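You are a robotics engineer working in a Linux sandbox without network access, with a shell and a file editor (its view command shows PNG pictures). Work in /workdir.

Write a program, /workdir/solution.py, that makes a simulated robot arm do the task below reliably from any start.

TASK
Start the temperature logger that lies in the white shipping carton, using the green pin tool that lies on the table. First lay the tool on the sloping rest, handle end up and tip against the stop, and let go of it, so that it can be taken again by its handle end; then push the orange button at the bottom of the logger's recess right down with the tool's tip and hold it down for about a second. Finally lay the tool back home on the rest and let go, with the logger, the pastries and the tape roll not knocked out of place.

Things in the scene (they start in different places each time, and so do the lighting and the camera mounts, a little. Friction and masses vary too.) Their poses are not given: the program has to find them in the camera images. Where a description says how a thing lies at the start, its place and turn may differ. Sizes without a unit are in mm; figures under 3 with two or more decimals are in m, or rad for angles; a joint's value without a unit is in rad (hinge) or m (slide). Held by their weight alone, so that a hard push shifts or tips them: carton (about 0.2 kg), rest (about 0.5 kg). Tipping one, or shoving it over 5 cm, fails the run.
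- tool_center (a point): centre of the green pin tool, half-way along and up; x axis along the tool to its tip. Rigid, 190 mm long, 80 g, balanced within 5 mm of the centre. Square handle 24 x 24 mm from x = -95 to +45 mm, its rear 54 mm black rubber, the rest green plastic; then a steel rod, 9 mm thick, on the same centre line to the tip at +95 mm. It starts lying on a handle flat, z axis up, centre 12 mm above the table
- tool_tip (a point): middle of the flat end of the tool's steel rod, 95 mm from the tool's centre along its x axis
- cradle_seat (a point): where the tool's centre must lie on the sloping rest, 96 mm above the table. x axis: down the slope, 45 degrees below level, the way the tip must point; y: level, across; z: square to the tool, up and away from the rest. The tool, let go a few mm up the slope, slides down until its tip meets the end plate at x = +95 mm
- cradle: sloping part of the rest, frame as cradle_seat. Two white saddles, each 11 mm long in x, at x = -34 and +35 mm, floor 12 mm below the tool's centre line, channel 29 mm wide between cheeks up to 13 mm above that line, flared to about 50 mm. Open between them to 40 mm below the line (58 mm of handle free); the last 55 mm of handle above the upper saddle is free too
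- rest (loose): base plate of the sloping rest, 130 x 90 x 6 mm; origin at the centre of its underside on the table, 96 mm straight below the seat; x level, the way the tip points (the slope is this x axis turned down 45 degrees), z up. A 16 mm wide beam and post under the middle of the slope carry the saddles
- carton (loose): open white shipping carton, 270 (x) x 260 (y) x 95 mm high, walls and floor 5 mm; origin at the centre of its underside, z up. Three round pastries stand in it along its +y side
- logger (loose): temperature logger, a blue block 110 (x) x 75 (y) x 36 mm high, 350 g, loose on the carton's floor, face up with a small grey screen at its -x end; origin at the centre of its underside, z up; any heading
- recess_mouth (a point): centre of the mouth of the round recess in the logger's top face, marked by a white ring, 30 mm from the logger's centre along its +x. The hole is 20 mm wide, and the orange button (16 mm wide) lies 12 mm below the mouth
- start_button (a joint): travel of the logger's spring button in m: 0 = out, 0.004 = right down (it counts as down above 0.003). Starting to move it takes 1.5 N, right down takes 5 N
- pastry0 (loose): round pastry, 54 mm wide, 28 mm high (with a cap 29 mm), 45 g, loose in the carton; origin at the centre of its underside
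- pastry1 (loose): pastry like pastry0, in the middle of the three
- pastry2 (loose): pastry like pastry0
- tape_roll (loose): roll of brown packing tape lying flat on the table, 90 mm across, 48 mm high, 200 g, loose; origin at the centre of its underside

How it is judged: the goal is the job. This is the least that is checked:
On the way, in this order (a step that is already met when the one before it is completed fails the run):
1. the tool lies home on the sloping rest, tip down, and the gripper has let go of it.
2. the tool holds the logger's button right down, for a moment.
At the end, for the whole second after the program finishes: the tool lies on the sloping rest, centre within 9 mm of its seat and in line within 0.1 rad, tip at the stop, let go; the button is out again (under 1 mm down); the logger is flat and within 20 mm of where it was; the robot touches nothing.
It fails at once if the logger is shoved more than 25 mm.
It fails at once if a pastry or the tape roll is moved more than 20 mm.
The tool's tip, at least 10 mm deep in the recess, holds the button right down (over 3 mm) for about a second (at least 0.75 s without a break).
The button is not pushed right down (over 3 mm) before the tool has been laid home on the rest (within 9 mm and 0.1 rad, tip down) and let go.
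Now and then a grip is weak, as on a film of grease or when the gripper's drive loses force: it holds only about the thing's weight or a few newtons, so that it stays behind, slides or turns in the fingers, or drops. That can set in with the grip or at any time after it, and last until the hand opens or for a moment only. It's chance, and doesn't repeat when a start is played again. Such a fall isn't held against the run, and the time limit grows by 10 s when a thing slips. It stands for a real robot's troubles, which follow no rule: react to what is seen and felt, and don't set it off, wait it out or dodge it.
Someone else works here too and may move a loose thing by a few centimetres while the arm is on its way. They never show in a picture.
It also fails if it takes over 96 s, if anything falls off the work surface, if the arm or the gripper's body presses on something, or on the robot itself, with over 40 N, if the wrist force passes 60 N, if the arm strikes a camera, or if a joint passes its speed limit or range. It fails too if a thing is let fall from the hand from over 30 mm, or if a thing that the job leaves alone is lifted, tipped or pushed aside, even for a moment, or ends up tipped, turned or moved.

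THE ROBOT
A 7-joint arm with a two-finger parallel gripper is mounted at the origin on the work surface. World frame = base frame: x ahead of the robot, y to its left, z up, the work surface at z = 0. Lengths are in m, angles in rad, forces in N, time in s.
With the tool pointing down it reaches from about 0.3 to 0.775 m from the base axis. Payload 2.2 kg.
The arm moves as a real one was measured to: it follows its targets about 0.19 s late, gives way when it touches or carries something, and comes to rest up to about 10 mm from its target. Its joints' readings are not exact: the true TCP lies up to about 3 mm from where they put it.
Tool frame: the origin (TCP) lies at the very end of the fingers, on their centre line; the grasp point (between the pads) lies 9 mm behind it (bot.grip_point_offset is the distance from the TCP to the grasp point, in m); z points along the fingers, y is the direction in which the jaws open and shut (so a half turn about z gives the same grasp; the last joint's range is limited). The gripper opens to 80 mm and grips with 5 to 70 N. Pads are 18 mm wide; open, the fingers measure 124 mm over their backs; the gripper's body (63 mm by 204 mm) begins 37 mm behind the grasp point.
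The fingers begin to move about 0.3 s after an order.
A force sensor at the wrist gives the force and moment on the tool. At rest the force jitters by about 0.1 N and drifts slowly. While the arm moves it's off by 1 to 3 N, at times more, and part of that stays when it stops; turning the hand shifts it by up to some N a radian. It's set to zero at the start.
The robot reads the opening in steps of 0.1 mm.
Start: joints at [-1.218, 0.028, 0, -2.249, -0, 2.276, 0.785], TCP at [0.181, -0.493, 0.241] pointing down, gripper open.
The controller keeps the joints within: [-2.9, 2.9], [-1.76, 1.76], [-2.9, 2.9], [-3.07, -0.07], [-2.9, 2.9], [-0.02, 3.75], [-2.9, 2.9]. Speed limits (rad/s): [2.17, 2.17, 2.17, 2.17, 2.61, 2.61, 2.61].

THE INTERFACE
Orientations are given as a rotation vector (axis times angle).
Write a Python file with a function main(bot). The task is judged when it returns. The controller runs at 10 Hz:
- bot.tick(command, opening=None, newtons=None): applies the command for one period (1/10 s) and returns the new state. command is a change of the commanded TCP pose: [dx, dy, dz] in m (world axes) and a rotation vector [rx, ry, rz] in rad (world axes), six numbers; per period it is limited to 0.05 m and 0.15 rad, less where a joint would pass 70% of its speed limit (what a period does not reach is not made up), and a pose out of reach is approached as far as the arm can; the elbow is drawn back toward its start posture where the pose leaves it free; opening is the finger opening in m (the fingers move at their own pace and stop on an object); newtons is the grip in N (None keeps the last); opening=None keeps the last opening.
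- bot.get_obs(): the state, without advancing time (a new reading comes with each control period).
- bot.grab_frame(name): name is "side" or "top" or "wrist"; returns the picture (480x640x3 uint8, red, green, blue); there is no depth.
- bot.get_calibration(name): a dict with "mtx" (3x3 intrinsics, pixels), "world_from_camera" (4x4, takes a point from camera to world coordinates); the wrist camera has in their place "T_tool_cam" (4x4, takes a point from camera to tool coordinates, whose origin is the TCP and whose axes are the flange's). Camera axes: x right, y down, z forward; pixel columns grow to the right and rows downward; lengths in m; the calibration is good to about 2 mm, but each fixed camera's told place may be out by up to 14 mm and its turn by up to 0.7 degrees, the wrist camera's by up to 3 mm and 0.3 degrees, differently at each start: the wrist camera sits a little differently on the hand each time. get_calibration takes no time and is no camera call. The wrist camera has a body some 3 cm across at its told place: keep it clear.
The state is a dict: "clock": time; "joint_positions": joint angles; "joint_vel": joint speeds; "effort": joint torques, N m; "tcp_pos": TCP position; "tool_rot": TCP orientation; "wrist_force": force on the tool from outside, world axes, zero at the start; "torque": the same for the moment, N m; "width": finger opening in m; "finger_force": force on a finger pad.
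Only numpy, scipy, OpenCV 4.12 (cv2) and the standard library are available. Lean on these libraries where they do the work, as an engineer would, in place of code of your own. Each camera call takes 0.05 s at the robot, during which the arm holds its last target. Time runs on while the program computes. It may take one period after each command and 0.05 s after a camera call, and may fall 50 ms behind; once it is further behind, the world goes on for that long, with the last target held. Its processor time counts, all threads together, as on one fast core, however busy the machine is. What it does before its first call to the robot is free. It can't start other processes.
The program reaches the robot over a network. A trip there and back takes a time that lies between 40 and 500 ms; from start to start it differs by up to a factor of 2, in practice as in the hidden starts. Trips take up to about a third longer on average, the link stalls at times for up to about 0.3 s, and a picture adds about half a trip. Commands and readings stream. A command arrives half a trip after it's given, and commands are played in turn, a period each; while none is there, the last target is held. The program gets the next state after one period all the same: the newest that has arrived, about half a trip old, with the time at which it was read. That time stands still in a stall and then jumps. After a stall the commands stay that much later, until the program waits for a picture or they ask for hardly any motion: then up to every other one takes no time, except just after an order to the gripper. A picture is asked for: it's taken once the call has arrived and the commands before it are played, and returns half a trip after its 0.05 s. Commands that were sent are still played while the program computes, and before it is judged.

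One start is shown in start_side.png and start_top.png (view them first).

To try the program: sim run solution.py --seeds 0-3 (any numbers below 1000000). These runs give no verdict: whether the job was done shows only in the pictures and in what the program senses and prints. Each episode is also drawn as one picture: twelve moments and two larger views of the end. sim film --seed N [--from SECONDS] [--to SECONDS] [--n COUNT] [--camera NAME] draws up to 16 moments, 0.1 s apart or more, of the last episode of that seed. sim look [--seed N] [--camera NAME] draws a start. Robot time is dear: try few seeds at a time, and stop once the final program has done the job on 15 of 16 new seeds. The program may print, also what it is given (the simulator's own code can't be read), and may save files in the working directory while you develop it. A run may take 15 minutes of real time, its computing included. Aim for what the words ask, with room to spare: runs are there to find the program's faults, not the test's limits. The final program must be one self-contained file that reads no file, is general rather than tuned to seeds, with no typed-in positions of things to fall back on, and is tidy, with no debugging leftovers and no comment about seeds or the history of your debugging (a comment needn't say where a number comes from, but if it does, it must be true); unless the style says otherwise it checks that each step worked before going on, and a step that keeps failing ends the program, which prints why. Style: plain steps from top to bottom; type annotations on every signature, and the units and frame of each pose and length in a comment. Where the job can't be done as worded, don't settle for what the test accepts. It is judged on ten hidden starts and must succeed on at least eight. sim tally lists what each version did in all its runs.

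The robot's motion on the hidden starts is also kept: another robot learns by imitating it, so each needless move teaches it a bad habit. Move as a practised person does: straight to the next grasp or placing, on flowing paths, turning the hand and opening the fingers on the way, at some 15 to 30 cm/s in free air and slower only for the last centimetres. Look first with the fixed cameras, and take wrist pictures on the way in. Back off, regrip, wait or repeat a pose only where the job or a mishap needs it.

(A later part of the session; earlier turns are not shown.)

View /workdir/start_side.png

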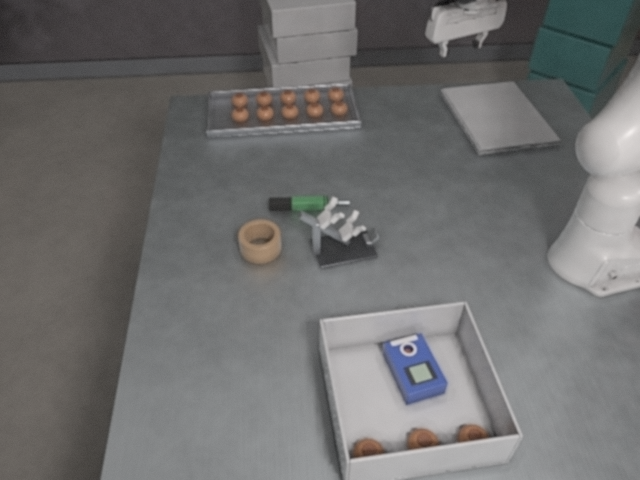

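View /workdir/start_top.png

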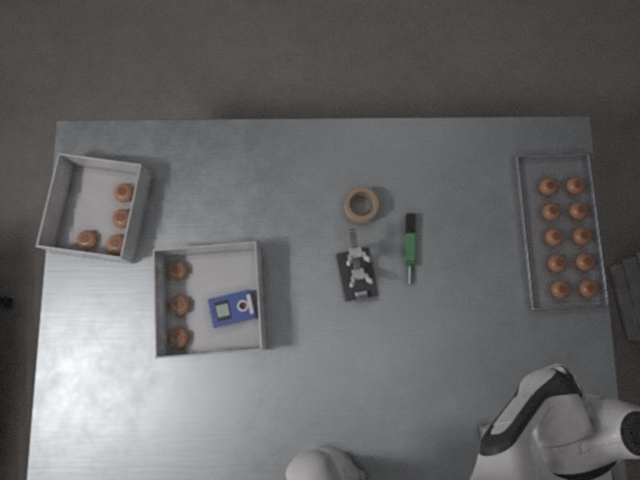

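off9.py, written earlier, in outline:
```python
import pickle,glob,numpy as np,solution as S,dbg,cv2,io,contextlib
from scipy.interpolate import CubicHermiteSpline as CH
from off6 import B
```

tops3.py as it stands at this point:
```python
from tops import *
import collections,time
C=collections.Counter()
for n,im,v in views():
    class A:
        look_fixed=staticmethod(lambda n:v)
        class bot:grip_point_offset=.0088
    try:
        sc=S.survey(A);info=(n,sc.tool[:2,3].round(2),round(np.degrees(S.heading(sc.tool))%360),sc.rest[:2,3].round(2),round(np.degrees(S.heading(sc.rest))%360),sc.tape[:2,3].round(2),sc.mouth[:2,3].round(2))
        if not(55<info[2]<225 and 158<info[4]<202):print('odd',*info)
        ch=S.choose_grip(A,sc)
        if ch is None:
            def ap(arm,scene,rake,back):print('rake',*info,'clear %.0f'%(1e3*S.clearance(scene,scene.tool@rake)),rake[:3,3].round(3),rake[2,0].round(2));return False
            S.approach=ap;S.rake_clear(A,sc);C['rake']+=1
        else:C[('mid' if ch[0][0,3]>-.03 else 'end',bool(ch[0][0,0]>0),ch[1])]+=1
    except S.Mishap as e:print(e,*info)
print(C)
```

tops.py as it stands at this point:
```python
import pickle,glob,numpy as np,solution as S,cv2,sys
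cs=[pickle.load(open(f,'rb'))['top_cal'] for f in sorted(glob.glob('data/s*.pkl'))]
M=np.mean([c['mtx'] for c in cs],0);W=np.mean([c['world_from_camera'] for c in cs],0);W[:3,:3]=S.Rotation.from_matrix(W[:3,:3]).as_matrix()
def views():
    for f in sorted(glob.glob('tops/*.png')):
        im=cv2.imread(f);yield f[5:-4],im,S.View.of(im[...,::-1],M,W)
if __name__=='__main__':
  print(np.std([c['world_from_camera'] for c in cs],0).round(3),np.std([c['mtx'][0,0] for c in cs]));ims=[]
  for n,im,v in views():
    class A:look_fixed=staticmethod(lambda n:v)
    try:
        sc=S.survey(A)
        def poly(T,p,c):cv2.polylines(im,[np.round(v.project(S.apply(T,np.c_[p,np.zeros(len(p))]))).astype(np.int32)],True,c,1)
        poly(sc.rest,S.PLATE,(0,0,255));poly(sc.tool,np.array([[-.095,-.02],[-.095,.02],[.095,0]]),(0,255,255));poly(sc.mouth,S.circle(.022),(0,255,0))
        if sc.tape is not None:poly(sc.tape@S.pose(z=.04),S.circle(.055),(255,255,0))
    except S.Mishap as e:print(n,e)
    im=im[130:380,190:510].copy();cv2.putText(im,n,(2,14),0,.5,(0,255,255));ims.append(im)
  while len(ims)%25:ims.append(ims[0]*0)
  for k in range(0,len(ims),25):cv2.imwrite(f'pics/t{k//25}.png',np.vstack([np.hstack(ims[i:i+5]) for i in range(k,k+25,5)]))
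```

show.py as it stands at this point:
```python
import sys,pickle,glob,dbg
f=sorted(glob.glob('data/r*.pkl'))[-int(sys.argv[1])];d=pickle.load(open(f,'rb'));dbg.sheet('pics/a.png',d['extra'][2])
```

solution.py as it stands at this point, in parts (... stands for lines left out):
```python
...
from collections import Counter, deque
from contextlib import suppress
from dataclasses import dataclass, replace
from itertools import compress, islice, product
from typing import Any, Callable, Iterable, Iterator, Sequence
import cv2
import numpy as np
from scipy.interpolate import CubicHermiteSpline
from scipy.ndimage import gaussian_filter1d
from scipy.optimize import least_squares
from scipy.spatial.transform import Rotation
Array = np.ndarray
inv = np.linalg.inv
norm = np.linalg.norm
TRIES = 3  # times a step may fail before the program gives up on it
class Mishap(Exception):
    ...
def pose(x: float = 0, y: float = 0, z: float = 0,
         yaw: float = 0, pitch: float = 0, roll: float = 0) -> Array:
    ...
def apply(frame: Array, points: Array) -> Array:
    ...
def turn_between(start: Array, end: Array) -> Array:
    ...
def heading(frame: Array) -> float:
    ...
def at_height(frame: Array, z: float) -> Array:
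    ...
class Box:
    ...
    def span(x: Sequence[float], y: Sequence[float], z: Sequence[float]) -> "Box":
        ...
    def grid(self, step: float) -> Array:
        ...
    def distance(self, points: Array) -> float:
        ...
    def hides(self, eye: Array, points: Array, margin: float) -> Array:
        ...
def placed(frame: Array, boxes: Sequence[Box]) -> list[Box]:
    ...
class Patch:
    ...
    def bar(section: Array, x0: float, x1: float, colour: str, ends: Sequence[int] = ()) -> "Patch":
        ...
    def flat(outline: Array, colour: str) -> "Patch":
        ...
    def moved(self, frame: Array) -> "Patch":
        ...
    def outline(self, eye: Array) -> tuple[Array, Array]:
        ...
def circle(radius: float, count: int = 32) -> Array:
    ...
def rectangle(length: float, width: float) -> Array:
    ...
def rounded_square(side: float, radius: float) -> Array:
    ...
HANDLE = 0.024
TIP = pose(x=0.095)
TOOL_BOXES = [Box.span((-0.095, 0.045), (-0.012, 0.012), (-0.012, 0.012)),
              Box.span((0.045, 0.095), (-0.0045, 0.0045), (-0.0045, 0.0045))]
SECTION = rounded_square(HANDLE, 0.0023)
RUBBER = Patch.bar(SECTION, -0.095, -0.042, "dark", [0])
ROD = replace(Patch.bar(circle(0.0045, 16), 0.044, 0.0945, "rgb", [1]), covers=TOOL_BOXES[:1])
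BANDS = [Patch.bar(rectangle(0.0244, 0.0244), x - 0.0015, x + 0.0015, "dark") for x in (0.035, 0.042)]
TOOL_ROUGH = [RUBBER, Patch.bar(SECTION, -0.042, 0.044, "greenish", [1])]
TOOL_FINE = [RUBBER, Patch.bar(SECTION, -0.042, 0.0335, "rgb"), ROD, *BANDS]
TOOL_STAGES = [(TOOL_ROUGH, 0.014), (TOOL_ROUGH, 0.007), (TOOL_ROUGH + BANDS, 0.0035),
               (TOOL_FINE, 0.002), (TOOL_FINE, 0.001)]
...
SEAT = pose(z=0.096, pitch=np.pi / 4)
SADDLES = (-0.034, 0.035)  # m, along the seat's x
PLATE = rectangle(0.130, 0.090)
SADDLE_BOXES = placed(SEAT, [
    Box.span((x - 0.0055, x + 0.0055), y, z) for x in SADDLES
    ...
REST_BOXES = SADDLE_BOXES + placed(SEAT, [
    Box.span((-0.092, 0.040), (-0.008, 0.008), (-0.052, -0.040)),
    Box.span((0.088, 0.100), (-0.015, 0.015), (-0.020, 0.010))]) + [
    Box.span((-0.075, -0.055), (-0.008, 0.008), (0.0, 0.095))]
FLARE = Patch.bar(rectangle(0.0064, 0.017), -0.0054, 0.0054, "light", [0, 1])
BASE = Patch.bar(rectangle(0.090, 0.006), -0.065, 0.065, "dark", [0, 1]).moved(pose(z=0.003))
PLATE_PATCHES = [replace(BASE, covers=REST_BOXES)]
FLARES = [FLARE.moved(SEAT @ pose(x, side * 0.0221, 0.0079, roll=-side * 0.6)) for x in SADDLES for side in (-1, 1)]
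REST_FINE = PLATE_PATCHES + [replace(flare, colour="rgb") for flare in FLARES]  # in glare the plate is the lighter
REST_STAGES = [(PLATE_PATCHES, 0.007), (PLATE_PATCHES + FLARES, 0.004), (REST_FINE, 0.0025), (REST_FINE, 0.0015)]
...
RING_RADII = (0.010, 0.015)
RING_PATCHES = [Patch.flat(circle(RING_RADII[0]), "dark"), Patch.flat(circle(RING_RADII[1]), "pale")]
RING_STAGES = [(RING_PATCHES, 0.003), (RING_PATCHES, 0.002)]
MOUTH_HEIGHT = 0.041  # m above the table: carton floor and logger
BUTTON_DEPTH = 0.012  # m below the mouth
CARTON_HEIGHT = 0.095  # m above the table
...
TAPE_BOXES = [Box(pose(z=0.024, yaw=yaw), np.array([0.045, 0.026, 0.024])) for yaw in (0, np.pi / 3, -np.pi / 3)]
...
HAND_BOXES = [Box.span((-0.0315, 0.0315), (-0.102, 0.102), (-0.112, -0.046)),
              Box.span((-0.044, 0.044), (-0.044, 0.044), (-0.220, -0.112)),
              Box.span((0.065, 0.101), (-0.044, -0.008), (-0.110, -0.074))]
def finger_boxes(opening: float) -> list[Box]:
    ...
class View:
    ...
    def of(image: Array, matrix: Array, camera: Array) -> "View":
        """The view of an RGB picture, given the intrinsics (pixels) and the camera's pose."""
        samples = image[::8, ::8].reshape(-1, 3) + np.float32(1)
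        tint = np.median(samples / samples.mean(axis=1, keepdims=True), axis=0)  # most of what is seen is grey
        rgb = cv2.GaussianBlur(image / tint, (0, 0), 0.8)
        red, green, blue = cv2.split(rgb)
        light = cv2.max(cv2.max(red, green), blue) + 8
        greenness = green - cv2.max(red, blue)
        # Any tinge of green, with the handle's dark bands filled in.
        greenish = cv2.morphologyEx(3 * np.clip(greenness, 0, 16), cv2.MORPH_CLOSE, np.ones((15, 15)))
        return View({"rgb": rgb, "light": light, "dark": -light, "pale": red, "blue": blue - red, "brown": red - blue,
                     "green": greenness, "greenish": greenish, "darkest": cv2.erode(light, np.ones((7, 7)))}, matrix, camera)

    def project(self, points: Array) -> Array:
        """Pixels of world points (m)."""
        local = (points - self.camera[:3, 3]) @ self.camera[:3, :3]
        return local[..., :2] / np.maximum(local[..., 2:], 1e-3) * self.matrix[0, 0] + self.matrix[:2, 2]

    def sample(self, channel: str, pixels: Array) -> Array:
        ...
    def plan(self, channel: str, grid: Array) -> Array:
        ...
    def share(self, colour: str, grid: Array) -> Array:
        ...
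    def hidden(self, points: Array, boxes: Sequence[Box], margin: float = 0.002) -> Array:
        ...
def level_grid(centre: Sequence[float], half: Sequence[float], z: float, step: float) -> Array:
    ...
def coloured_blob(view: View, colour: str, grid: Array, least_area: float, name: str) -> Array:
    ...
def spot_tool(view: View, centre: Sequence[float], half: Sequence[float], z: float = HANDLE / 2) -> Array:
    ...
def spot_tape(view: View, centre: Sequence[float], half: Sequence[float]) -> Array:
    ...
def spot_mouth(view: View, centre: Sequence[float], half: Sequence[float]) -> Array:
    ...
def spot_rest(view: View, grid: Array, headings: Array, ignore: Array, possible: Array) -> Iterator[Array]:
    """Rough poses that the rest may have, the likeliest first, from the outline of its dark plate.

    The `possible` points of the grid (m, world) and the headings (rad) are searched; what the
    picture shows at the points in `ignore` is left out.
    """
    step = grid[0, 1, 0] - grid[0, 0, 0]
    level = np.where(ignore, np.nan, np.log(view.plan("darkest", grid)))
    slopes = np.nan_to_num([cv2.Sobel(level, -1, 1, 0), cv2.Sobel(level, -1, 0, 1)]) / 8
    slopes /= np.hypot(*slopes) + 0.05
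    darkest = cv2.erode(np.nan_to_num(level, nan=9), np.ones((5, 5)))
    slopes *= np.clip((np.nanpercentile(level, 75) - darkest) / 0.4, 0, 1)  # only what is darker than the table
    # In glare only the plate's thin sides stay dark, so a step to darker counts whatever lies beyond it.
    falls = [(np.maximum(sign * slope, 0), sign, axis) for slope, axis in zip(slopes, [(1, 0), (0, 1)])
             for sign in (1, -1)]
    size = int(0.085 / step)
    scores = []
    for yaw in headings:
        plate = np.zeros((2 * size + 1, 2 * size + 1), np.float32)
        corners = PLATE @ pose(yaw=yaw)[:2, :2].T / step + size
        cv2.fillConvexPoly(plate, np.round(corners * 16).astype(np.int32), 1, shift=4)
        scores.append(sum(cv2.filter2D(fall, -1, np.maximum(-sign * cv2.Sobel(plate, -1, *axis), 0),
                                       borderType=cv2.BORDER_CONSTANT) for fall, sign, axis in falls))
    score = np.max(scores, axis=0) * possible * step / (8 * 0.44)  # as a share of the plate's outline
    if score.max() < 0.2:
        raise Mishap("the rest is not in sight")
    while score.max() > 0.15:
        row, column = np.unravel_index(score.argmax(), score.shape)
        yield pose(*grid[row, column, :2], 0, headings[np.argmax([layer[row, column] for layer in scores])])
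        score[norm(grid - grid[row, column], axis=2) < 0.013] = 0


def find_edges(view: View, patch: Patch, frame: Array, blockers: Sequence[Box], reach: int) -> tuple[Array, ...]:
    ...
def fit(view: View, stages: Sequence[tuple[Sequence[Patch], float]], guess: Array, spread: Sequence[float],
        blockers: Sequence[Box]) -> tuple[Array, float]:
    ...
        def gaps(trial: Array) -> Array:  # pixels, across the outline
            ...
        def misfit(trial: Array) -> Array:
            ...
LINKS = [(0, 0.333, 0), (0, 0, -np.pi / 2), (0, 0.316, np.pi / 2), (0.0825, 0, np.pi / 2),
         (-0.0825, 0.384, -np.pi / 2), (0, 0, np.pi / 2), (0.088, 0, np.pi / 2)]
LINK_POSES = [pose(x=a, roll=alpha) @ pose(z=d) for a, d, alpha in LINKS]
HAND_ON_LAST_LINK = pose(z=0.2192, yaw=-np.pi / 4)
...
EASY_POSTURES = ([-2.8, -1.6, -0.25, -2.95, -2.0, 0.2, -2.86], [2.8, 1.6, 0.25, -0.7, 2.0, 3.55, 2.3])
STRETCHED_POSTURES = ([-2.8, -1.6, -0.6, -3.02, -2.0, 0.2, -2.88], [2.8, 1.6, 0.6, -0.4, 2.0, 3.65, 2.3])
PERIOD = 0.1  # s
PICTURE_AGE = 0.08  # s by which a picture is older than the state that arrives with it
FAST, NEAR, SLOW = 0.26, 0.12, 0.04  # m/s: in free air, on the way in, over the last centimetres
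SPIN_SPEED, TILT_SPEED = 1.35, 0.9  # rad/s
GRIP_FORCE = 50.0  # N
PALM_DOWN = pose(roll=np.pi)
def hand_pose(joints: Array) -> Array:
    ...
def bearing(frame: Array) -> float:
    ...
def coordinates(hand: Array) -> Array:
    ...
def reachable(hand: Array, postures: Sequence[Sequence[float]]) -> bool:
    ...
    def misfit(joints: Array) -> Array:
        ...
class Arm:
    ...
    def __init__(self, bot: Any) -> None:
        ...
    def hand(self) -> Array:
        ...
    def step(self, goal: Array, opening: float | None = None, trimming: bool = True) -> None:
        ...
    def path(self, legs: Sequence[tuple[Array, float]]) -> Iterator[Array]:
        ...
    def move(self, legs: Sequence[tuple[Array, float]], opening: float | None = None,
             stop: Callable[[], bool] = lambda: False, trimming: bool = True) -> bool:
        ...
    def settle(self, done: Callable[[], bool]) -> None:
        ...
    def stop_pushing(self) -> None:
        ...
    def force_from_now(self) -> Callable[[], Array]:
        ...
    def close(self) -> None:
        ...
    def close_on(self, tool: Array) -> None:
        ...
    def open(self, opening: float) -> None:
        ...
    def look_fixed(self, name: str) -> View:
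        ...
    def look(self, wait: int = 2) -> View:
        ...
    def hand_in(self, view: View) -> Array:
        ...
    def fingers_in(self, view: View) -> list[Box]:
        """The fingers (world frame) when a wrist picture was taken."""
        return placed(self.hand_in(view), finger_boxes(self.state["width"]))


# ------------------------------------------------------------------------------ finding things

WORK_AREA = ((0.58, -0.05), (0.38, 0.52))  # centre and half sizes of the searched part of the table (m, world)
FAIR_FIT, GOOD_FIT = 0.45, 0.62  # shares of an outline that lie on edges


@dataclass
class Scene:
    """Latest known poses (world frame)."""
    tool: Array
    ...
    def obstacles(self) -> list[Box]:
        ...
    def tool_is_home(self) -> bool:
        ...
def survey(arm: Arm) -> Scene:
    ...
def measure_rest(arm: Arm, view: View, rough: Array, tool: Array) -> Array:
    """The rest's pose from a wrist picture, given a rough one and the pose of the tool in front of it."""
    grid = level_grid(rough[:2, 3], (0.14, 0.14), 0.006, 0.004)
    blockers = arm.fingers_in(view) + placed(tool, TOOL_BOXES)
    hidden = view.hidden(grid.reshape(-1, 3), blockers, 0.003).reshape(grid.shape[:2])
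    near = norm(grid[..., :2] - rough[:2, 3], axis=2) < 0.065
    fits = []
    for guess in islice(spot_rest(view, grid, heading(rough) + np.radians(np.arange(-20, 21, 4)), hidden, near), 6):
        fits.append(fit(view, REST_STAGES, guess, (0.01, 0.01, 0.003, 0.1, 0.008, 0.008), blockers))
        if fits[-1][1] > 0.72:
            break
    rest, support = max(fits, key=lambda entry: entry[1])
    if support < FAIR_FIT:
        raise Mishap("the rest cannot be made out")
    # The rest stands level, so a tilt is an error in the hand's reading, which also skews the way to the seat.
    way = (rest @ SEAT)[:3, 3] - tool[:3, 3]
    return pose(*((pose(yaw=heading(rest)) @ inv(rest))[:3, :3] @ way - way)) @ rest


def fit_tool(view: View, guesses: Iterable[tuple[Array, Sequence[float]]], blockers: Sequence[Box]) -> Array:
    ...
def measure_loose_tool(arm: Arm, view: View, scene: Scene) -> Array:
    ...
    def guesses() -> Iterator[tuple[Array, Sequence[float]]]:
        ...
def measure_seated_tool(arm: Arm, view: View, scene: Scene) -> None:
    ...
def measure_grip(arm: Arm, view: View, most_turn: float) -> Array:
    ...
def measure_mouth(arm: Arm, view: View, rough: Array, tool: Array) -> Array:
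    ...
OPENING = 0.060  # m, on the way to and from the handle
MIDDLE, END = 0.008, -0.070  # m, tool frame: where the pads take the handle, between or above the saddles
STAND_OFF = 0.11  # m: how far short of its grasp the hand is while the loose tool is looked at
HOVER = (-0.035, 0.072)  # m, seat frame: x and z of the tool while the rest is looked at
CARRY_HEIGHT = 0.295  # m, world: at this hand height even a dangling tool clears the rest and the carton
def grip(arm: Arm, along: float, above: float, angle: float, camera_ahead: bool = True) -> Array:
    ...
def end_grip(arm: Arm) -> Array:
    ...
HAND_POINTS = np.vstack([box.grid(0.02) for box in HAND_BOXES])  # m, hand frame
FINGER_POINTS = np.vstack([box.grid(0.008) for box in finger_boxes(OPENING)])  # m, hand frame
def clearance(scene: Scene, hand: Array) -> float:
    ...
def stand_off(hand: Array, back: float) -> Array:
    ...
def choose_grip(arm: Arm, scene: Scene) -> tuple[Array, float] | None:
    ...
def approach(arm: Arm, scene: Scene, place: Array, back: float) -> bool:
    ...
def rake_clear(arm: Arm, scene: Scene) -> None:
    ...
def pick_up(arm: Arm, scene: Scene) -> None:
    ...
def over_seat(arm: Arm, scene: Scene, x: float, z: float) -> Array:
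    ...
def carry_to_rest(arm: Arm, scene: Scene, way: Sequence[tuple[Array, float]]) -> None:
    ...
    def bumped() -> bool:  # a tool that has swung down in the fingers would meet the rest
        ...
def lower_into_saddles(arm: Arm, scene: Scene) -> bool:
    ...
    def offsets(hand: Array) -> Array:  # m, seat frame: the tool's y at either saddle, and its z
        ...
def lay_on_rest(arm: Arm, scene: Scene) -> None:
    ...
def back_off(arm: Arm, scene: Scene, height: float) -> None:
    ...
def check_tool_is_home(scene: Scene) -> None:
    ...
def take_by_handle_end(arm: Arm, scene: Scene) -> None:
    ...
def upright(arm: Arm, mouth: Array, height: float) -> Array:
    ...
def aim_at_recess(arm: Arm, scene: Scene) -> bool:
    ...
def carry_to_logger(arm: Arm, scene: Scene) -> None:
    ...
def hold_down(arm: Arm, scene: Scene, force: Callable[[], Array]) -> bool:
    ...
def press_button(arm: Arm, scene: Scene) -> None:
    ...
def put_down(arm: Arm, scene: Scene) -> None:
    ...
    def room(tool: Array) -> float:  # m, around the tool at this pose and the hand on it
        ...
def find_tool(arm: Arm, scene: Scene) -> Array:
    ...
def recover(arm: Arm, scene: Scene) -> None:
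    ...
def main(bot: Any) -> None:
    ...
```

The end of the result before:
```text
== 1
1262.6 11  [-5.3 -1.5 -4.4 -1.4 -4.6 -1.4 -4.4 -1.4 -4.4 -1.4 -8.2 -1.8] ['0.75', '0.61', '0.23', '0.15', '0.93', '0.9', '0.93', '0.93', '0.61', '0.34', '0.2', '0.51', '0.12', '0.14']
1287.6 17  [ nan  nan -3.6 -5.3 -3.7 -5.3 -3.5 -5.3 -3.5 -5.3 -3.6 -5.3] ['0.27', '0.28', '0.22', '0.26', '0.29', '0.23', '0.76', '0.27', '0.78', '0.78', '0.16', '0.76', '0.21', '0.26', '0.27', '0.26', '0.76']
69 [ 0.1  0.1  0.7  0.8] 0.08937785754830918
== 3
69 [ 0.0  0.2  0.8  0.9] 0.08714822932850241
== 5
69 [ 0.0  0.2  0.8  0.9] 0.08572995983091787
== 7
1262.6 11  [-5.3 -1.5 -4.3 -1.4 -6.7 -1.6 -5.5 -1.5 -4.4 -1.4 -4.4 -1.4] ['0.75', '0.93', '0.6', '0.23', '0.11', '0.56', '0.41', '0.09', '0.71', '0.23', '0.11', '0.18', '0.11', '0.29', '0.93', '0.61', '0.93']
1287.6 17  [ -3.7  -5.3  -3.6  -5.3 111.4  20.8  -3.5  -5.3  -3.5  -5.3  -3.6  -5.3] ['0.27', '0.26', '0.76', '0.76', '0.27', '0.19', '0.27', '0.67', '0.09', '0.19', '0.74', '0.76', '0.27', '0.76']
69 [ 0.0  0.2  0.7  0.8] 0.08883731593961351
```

```bash
cd /workdir && sed -i "s/cv2.erode(light, np.ones(([0-9], [0-9])))/cv2.erode(light, np.ones((3, 3)))/" solution.py && cat > off21.py <<'E'
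import pickle,numpy as np,solution as S,dbg
from off9 import view
np.set_printoptions(precision=1,suppress=True,linewidth=200)
C=pickle.load(open('cases.pkl','rb'));TR=pickle.load(open('truth.pkl','rb'));rng=np.random.default_rng(1);log=[]
def f(*a):
    r=dbg._fit(*a);log.append(r);return r
S.fit=f;n=bad=0
for (fn,d,p,T,r),t in zip(C,TR):
    a,v=view(d,p);wrong=set()
    for k in range(40 if fn=='1287.6' else 10):
        log.clear();n+=1;an=rng.uniform(0,7);ra=rng.uniform(0,.06)
        try:m=S.measure_rest(a,v,t@S.pose(ra*np.cos(an),ra*np.sin(an),0,rng.uniform(-.2,.2)),T);b=max(log,key=lambda e:e[1]);e=(S.inv(t@S.SEAT)@b[0]@S.SEAT)[:3,3]*1e3
        except S.Mishap:e=None
        if e is None or np.abs(e).max()>3:bad+=1;print(fn,'%.0f'%p[3]['clock'],'ra %.0f'%(ra*1e3),e,[round(s,2) for _,s in log])
        for m,s in log:
            e=np.linalg.norm((m-t)[:3,3])
            if e>.008 and s>.45:wrong.add((round(e*1e3,-1),round(s,1)))
    if wrong:print('   wrong',fn,'%.0f'%p[3]['clock'],sorted(wrong))
print(n,bad)
E
python off21.py | grep -v ' fit '|cut -c1-250; python tops3.py | grep -v ' fit ' | tail -15
```

```text
8959.9 52 ra 54 None [0.39, 0.28, 0.25, 0.16, 0.23, 0.29]
0201.2 30 ra 48 [ 5.9 -0.5  4.6] [0.82]
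0201.2 30 ra 14 [ 6.  -0.5  4.6] [0.82]
0201.2 30 ra 16 [ 6.  -0.5  4.6] [0.82]
0201.2 30 ra 2 [ 5.9 -0.5  4.6] [0.82]
0201.2 30 ra 20 [ 5.9 -0.5  4.6] [0.82]
0201.2 30 ra 53 [ 6.  -0.5  4.6] [0.82]
0201.2 30 ra 6 [ 5.9 -0.5  4.6] [0.82]
0201.2 30 ra 50 [ 5.9 -0.5  4.6] [0.82]
0201.2 30 ra 49 [ 5.9 -0.5  4.6] [0.82]
0201.2 30 ra 8 [ 5.9 -0.5  4.6] [0.82]
1262.6 11 ra 31 [-0.5 -0.2  3.2] [0.57, 0.23, 0.6, 0.13, 0.53, 0.15]
1262.6 11 ra 52 [ 0.6 -0.2  3.9] [0.64, 0.23, 0.15, 0.3, 0.2, 0.15]
1262.6 11 ra 34 [ 0.5 -0.3  4.9] [0.61, 0.23, 0.2, 0.18, 0.32, 0.15]
1262.6 11 ra 10 [ 0.6 -0.2  3.8] [0.64, 0.23, 0.15, 0.21, 0.1, 0.27]
   wrong 1262.6 11 [(np.float64(20.0), 0.5)]
1287.6 17 ra 52 None [0.27, 0.21, 0.24, 0.03, 0.13, 0.13]
870 16
rake 253 [ 0.57 -0.27] 199 [ 0.58 -0.13] 185 [ 0.74 -0.1 ] [0.55 0.21] clear 25 [-0.01  -0.038 -0.001] -0.5
rake 263 [ 0.61 -0.27] 210 [ 0.6  -0.13] 195 [ 0.77 -0.11] [0.42 0.12] clear 25 [-0.01  -0.038 -0.001] -0.5
rake 264 [ 0.61 -0.25] 150 [ 0.61 -0.12] 175 [ 0.74 -0.19] [0.5  0.29] clear 25 [-0.01  -0.038 -0.001] -0.5
rake 286 [ 0.61 -0.28] 165 [ 0.45 -0.1 ] 180 [ 0.7  -0.18] [0.63 0.05] clear 25 [-0.01  -0.038 -0.001] -0.5
rake 303 [ 0.52 -0.22] 178 [ 0.5  -0.13] 180 [ 0.77 -0.09] [0.58 0.09] clear 9 [-0.01  -0.038 -0.001] -0.5
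rake 315 [ 0.65 -0.28] 216 [ 0.57 -0.15] 180 [ 0.72 -0.13] [0.64 0.13] clear 13 [-0.01  -0.036 -0.002] -0.26
rake 327 [ 0.44 -0.22] 112 [ 0.59 -0.23] 175 [ 0.76 -0.08] [0.66 0.16] clear 12 [-0.01  -0.038 -0.001] 0.5
rake 346 [ 0.55 -0.23] 193 [ 0.5  -0.09] 175 [ 0.78 -0.09] [0.49 0.23] clear 25 [-0.01  -0.038 -0.001] -0.5
rake 347 [ 0.59 -0.31] 188 [ 0.61 -0.2 ] 185 [ 0.77 -0.13] [0.5  0.08] clear 25 [-0.01  -0.038 -0.001] -0.5
Counter({('mid', True, 0.11): 85, ('mid', False, 0.11): 41, 'rake': 9, ('end', True, 0.11): 6, ('end', False, 0.11): 5, ('mid', True, 0.02): 1, ('end', True, 0.02): 1, ('mid', False, 0.02): 1})
```

```bash
cd /workdir && cat > off22.py <<'E'
import pickle,numpy as np,solution as S,dbg,v5
from off9 import view
C=pickle.load(open('cases.pkl','rb'));TR=pickle.load(open('truth.pkl','rb'));K=[]
for (fn,d,p,T,r),t in zip(C,TR):
    if (fn,round(p[3]['clock'])) in[('0201.2',30),('1262.6',11)]:
        a,v=view(d,p);S.measure_rest(a,v,t,T);K.append(dbg.FITS[-1])
        S.fit(v,S.REST_STAGES[2:],t,(0.01, 0.01, 0.003, 0.1, 0.008, 0.008),a.fingers_in(v)+S.placed(T,S.TOOL_BOXES));K.append(dbg.FITS[-1]);print((r-t)[:3,3])
dbg.sheet('pics/a.png',K)
E
python off22.py
```

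View /workdir/pics/a.png

```text
   fit rest pos [ 643.7 -187.1    1.1] ypr [-170.7   -0.2    0.8] d [-0.2  1.3  1.1] [-0.  -0.2  0.8] sup 0.82
   fit rest pos [ 651.5 -185.9    2.8] ypr [-170.9   -0.1    0.8] d [-0.2  0.1  0.8] [-0.1 -0.   0.3] sup 0.32
[ 0.01  -0.003 -0.002]
   fit rest pos [438.9  13.5  -1.3] ypr [-169.4   -0.4    0.2] d [-3.9  1.3 -1.3] [ 0.8 -0.4  0.2] sup 0.61
   fit rest pos [449.9 -41.1  -1.2] ypr [-165.7    0.1    0. ] d [ 0.8 -1.  -1.2] [0.5 0.1 0. ] sup 0.23
   fit rest pos [393.5   3.9   1. ] ypr [-167.2    0.1   -0.2] d [5.6 1.2 1. ] [ 3.   0.1 -0.2] sup 0.13
   fit rest pos [433.3  -2.1   1.7] ypr [-154.9   -0.1    0.1] d [ 5.1 -2.3  1.7] [-0.7 -0.1  0.1] sup 0.15
   fit rest pos [442.   14.1   0.1] ypr [-168.8    0.3    0.1] d [ 8.8 -1.5  0.1] [1.4 0.3 0.1] sup 0.46
   fit rest pos [417.6   8.8   1.2] ypr [-168.4   -0.1   -0.1] d [1.5 1.1 1.2] [ 1.8 -0.1 -0.1] sup 0.11
   fit rest pos [443.   14.1  -4.8] ypr [-170.2   -0.4    0.1] d [-0.1  0.  -0.3] [-0.  -0.2  0. ] sup 0.9
[0.005 0.002 0.004]
```

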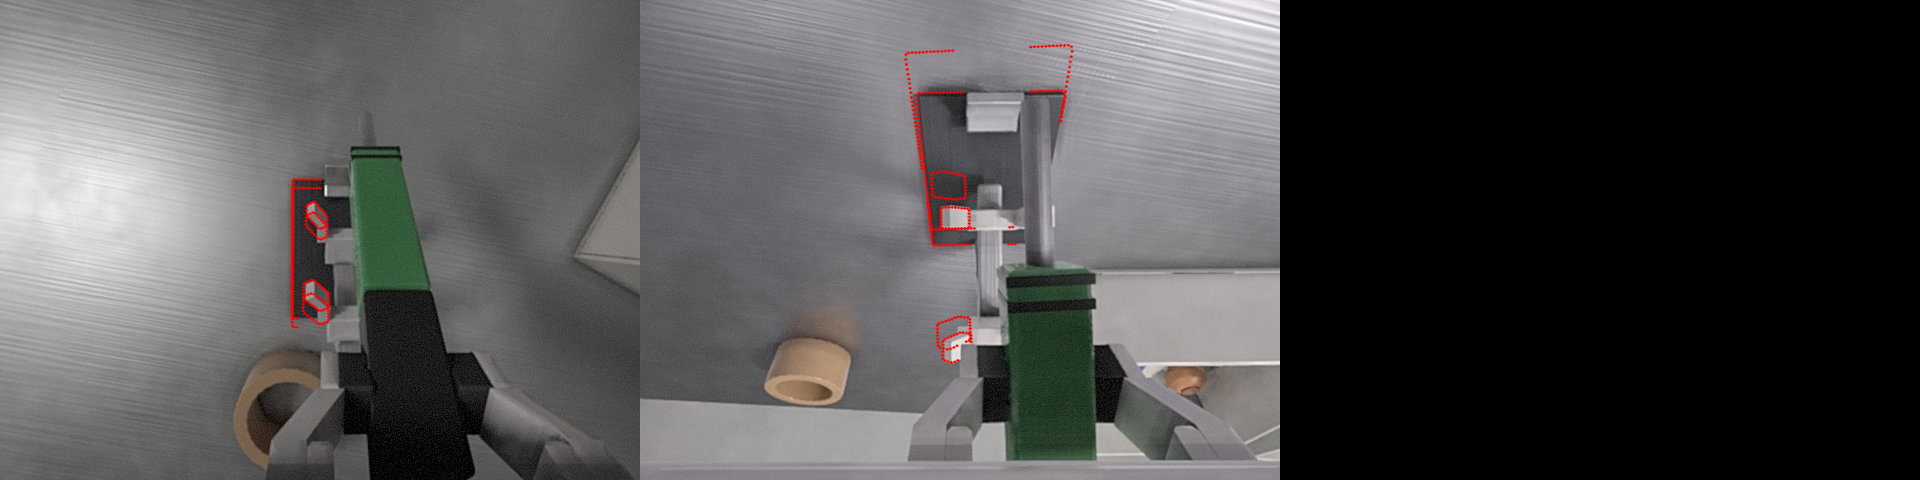

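```bash
cd /workdir && sed -i 's/^FAIR_FIT, GOOD_FIT = 0.45, 0.62 /FAIR_FIT, GOOD_FIT, SURE_FIT = 0.45, 0.62, 0.72 /; s/if fits\[-1\]\[1\] > 0.72:/if fits[-1][1] > SURE_FIT:/' solution.py && cat tops3.py | head -12; cat > off23.py <<'E'
import pickle,glob,numpy as np,solution as S,v5
D=[]
for f in sorted(glob.glob('data/r*.pkl')):
    d=pickle.load(open(f,'rb'));c=d['cal']['top'];R=[]
    for M in(S,v5):
        class A:look_fixed=staticmethod(lambda n:M.View.of(d['pics'][0][1],c['mtx'],c['world_from_camera']))
        R.append(M.survey(A).rest)
    D.append([*(R[0]-R[1])[:2,3]*1e3,np.degrees(np.arcsin(np.sin(S.heading(R[0])-S.heading(R[1]))))])
print(np.round(D).T)
E
python off23.py; ls tops | head -3; awk 'length>120' solution.py; python -m pyflakes solution.py 2>&1 | head
```

```text
from tops import *
import collections,time
C=collections.Counter()
for n,im,v in views():
    class A:
        look_fixed=staticmethod(lambda n:v)
        class bot:grip_point_offset=.0088
    try:
        sc=S.survey(A);info=(n,sc.tool[:2,3].round(2),round(np.degrees(S.heading(sc.tool))%360),sc.rest[:2,3].round(2),round(np.degrees(S.heading(sc.rest))%360),sc.tape[:2,3].round(2),sc.mouth[:2,3].round(2))
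        if not(55<info[2]<225 and 158<info[4]<202):print('odd',*info)
        ch=S.choose_grip(A,sc)
        if ch is None:
[[ 0.  0. -5.  0.  0.  0. -5.  0.  0.  0.  0.  0.  0.  0.  0. -5.  0. -5.
   0.  0.  0.  0.  0.  0.  0. -5.  0.  0.  0.  0.  0.  0.  0.  0.]
 [ 0.  0.  0.  0.  0.  0.  0.  5.  0.  0.  0.  0.  0.  0.  0.  0.  0.  0.
   0.  0.  0.  0.  0.  0.  0.  0.  0. -5.  0.  0.  0.  0.  0.  0.]
 [ 0.  0.  0.  0.  0.  0.  0.  5.  0.  0.  0.  5.  0.  0.  0.  0.  0.  0.
   0.  0.  5.  0.  0.  0.  5.  0.  0.  0.  0.  0.  0.  0.  0.  0.]]
102.png
200.png
201.png
                     "green": greenness, "greenish": greenish, "darkest": cv2.erode(light, np.ones((3, 3)))}, matrix, camera)
```

```bash
cd /workdir && python - <<'E'
s=open('solution.py').read()
old=s[s.index('        return View({"rgb"'):s.index("    def project(")]
new='''        channels = {"rgb": rgb, "light": light, "dark": -light, "pale": red, "blue": blue - red, "brown": red - blue,
                    "green": greenness, "greenish": greenish, "thickened": cv2.erode(light, np.ones((3, 3)))}
        return View(channels, matrix, camera)

'''
s=s.replace(old,new).replace('np.log(view.plan("darkest", grid)))','np.log(view.plan("thickened", grid)))  # keeps thin dark lines on the grid')
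open('solution.py','w').write(s)
E
awk 'length>120' solution.py
cat > off24.py <<'E'
from tops import *
import v5
for n,im,v in views():
    class A:look_fixed=staticmethod(lambda n:v)
    a=S.survey(A).rest;b=v5.survey(A).rest
    if np.linalg.norm((a-b)[:3,3])>.012 or np.abs(a-b)[:3,:3].max()>.1:print(n,(a-b)[:2,3],np.abs(a-b)[:3,:3].max())
E
python off24.py | grep -v ' fit '; sim run solution.py --seeds 400-403
```

```text
seed 400: ran (24.32 s, 1.97 s of it while the program computed)
  peaks (forces smoothed over 0.04 s; joint_speed as a share of its limit): {'wrist_N': 3.08, 'joint_speed': 0.56}
  printed:
    mishap at 15.2 s: the tool cannot be made out
    mishap at 19.0 s: the tool cannot be made out
    mishap at 22.8 s: the tool cannot be made out
    giving up after 3 tries: the tool cannot be made out
seed 401: ran (34.3 s, 0.85 s of it while the program computed)
  peaks (forces smoothed over 0.04 s; joint_speed as a share of its limit): {'wrist_N': 9.67, 'joint_speed': 0.54}; upsets: ['pin_tool was moved 19 mm at 2.9 s']
  printed:
    done at 32.9 s: the logger is started and the tool lies home on the rest
seed 402: ran (34.18 s, 0.87 s of it while the program computed)
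  peaks (forces smoothed over 0.04 s; joint_speed as a share of its limit): {'wrist_N': 8.94, 'joint_speed': 0.56}; upsets: ['pin_tool was moved 20 mm at 1.8 s']
  printed:
    done at 32.8 s: the logger is started and the tool lies home on the rest
seed 403: ran (35.28 s, 0.9 s of it while the program computed)
  peaks (forces smoothed over 0.04 s; joint_speed as a share of its limit): {'wrist_N': 9.38, 'joint_speed': 0.56}; upsets: ['pin_tool was moved 28 mm at 2.9 s']
  printed:
    done at 33.8 s: the logger is started and the tool lies home on the rest
seed 400 drawn, picture: /workdir/pics/film_55_400.png
seed 401 drawn, picture: /workdir/pics/film_55_401.png
seed 402 drawn, picture: /workdir/pics/film_55_402.png
seed 403 drawn, picture: /workdir/pics/film_55_403.png
4 run
```

View /workdir/pics/film_55_400.png

```bash
cd /workdir && cat dev.py dbg.py show.py off9.py | head -120
```

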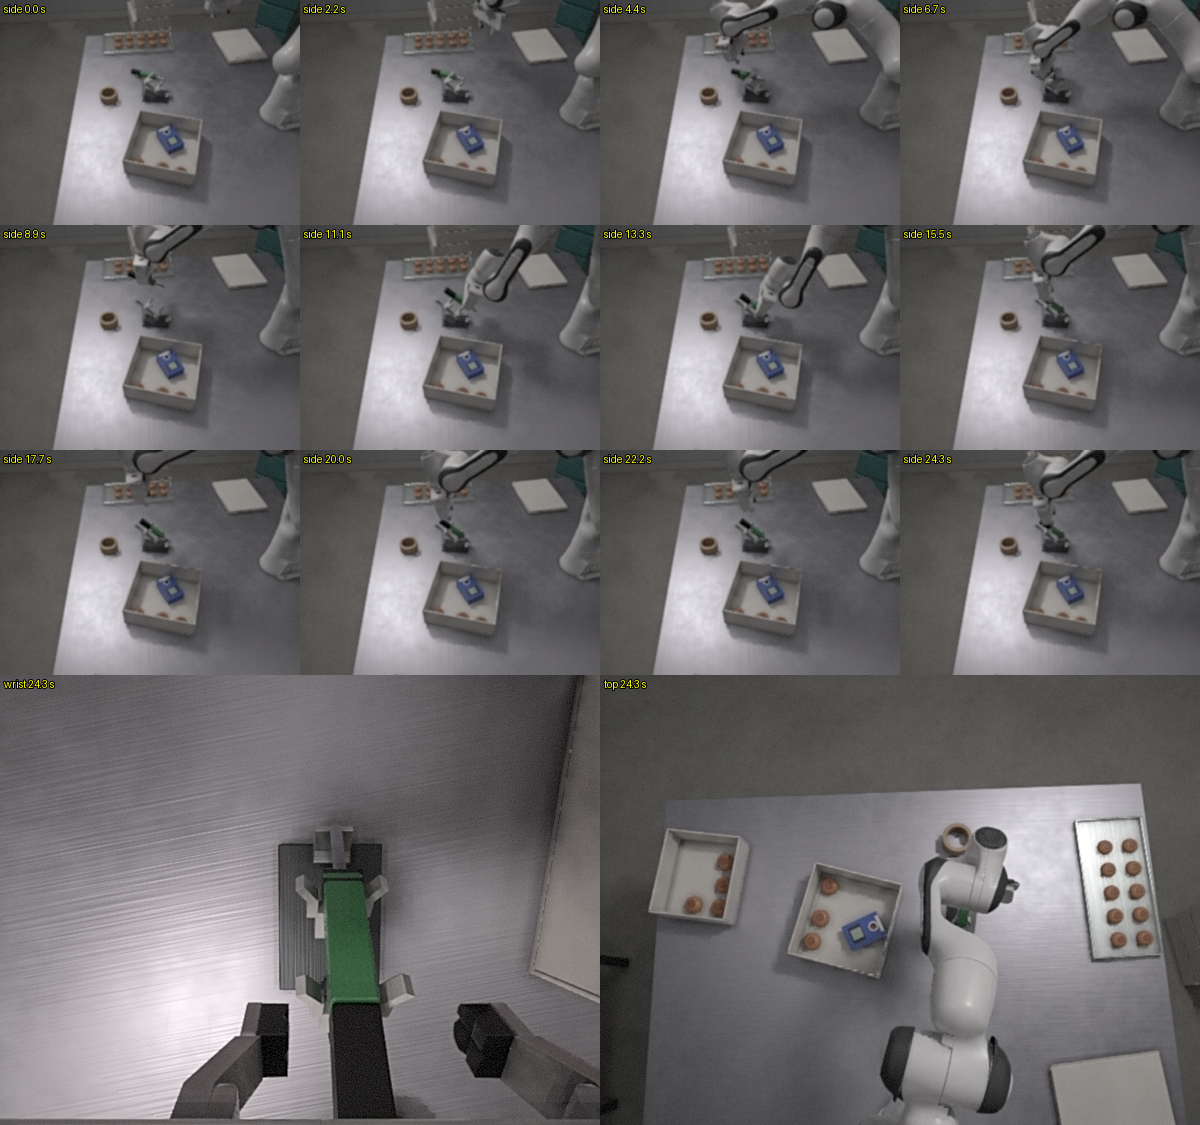

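```text
import sys;sys.path.insert(0,'/workdir')
import numpy as np,time,importlib,pickle,traceback
import solution as S
import dbg
from rec import Rec
np.set_printoptions(precision=3,suppress=True,linewidth=170)
CUR={}
def wrap(obj,name):
    f=getattr(obj,name)
    if hasattr(f,'w'):return
    def g(*a,**k):
        arm=a[0]
        if len(a)>1 and isinstance(a[1],S.Scene):CUR['scene']=a[1]
        CUR["bot"].extra.append((len(CUR['bot'].log),name))
        if obj is S and name!='measure_grip': print(f"{arm.state['clock']:.1f} {name}")
        try: r=f(*a,**k)
        except S.Mishap as e: print(f"  !! {arm.state['clock']:.1f} {name}: {e}");raise
        if name in('settle','close_on','open'): print(f"  {arm.state['clock']:.1f} {name} err",((arm.goal[:3,3]-arm.state['tcp_pos'])*1e3).round(1),np.degrees(S.turn_between(arm.hand(),arm.goal)).round(1),'F',arm.state['wrist_force'].round(1),'w',arm.state['width'],'ff',round(arm.state['finger_force'],1),'q',arm.state['joint_positions'].round(2))
        if name=='lower_into_saddles' and arm.held is not None:print('   seat offset',((S.inv(CUR['scene'].rest@S.SEAT)@arm.hand()@arm.held)[:3,3]*1e3).round(1))
        if name=='measure_grip': h=arm.held;print('   held',(S.inv(h)[:3,3]*1e3).round(1),np.degrees(np.arctan2(h[0,0],h[2,0])).round(1),'tip',((h@S.TIP)[:3,3]*1e3).round(1))
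        return r
    g.w=1;setattr(obj,name,g)
for n in ['pick_up','approach','rake_clear','carry_to_rest','lay_on_rest','lower_into_saddles','back_off','take_by_handle_end','carry_to_logger','press_button','measure_grip','recover','put_down','find_tool']:
    if hasattr(S,n):wrap(S,n)
for n in ['settle','close_on','open','look']:wrap(S.Arm,n)
if not hasattr(S.Arm,'_st'):
    S.Arm._st=S.Arm.step
    def st(s,g,*a,**k):
        CUR['goals'].append((g,s.trim.copy()));return S.Arm._st(s,g,*a,**k)
    S.Arm.step=st
def main(b):
    bot=Rec(b);bot.extra=[];CUR['bot']=bot;CUR['goals']=[];dbg.FITS.clear()
    try: S.main(bot)
    except Exception: traceback.print_exc(file=sys.stdout)
    finally:
        bot.extra=(bot.extra,CUR['goals'],[(im,p) for im,p in dbg.FITS]);bot.save('r')
# b
# c
import numpy as np,cv2,solution as S
FITS=[]
_of=S.View.of
def of(image,m,c):
    v=_of(image,m,c);v.image=image;return v
S.View.of=staticmethod(of)
_fit=S.fit
def fit(view,stages,guess,spread,blockers):
    T,s=_fit(view,stages,guess,spread,blockers);patches=stages[-1][0]
    pts=[]
    for p in patches:
        q,_=p.outline(S.apply(S.inv(T),view.camera[:3,3]));w=S.apply(T,q);pts.append(view.project(w[~view.hidden(w,[*blockers,*S.placed(T,p.covers)])]))
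    D=S.inv(guess)@T
    print('   fit','tool' if patches[0] is S.RUBBER else 'ring' if len(patches)==2 else 'rest','pos',(T[:3,3]*1e3).round(1),'ypr',S.Rotation.from_matrix(T[:3,:3]).as_euler('ZYX',degrees=True).round(1),'d',(D[:3,3]*1e3).round(1),S.Rotation.from_matrix(D[:3,:3]).as_euler('ZYX',degrees=True).round(1),'sup',round(s,2))
    FITS.append((view.image,np.vstack(pts)));return T,s
S.fit=fit
def sheet(name,fits):
    ims=[];last=None
    for im,p in fits:
        if last is None or not np.array_equal(im,last): ims.append(im[...,::-1].copy());last=im
        for u in p: cv2.circle(ims[-1],tuple(np.round(u*8).astype(int)),6,(0,0,255),-1,cv2.LINE_AA,3)
    if not ims:return
    while len(ims)%3: ims.append(ims[0]*0)
    cv2.imwrite(name,np.vstack([np.hstack(ims[i:i+3]) for i in range(0,len(ims),3)]))
import sys,pickle,glob,dbg
f=sorted(glob.glob('data/r*.pkl'))[-int(sys.argv[1])];d=pickle.load(open(f,'rb'));dbg.sheet('pics/a.png',d['extra'][2])
import pickle,glob,numpy as np,solution as S,dbg,cv2,io,contextlib
from scipy.interpolate import CubicHermiteSpline as CH
from off6 import B
def view(d,p):
    a=S.Arm(B(p[3],d));b,c=p[2],p[3]
    q=CH([b['clock'],c['clock']+1e-6],[b['joint_positions'],c['joint_positions']],[b['joint_vel'],c['joint_vel']])(max(b['clock'],c['clock']-.08))
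    return a,S.View.of(p[1],d['cal']['wrist']['mtx'],S.hand_pose(q)@a.mount)
if __name__=='__main__':
  keep=[]
  for f in sorted(glob.glob('data/r*.pkl'))[5:]:
    d=pickle.load(open(f,'rb'));ev=d['extra'][0]
    for k,(i,n) in enumerate(ev):
        if n!='measure_grip':continue
        last=[m for a,m in ev[:k] if m in('lay_on_rest','take_by_handle_end','carry_to_logger','press_button')][-1]
        if last!='lay_on_rest':continue
        p=[p for p in d['pics'] if p[4]==i][-1];a,v=view(d,p);H=a.hand_in(v);ahead=abs(S.heading(H))>1.5;end=(H[:3,2]@[-1,0,0])>.1
        g=S.end_grip(a) if end else S.grip(a,.01,.005,1.0,ahead)
        with contextlib.redirect_stdout(io.StringIO()):
            try:T=S.fit_tool(v,[(H@S.inv(g),(0.01, 0.002, 0.005, 0.015, 0.1, 0.01))],a.fingers_in(v))
            except S.Mishap:T=H@S.inv(g)
        r=T@S.inv(S.SEAT@S.HOVER);r=S.pose(*r[:2,3],0,S.heading(r));print(f[12:-4],'end' if end else 'mid',ahead,end='')
        try:S.measure_rest(a,v,r,T)
        except S.Mishap as e:print(e)
        if not end and len(keep)<9 and (not ahead or '8959' in f or '8764' in f):keep.append(dbg.FITS[-1])
  dbg.sheet('pics/a.png',keep)
```

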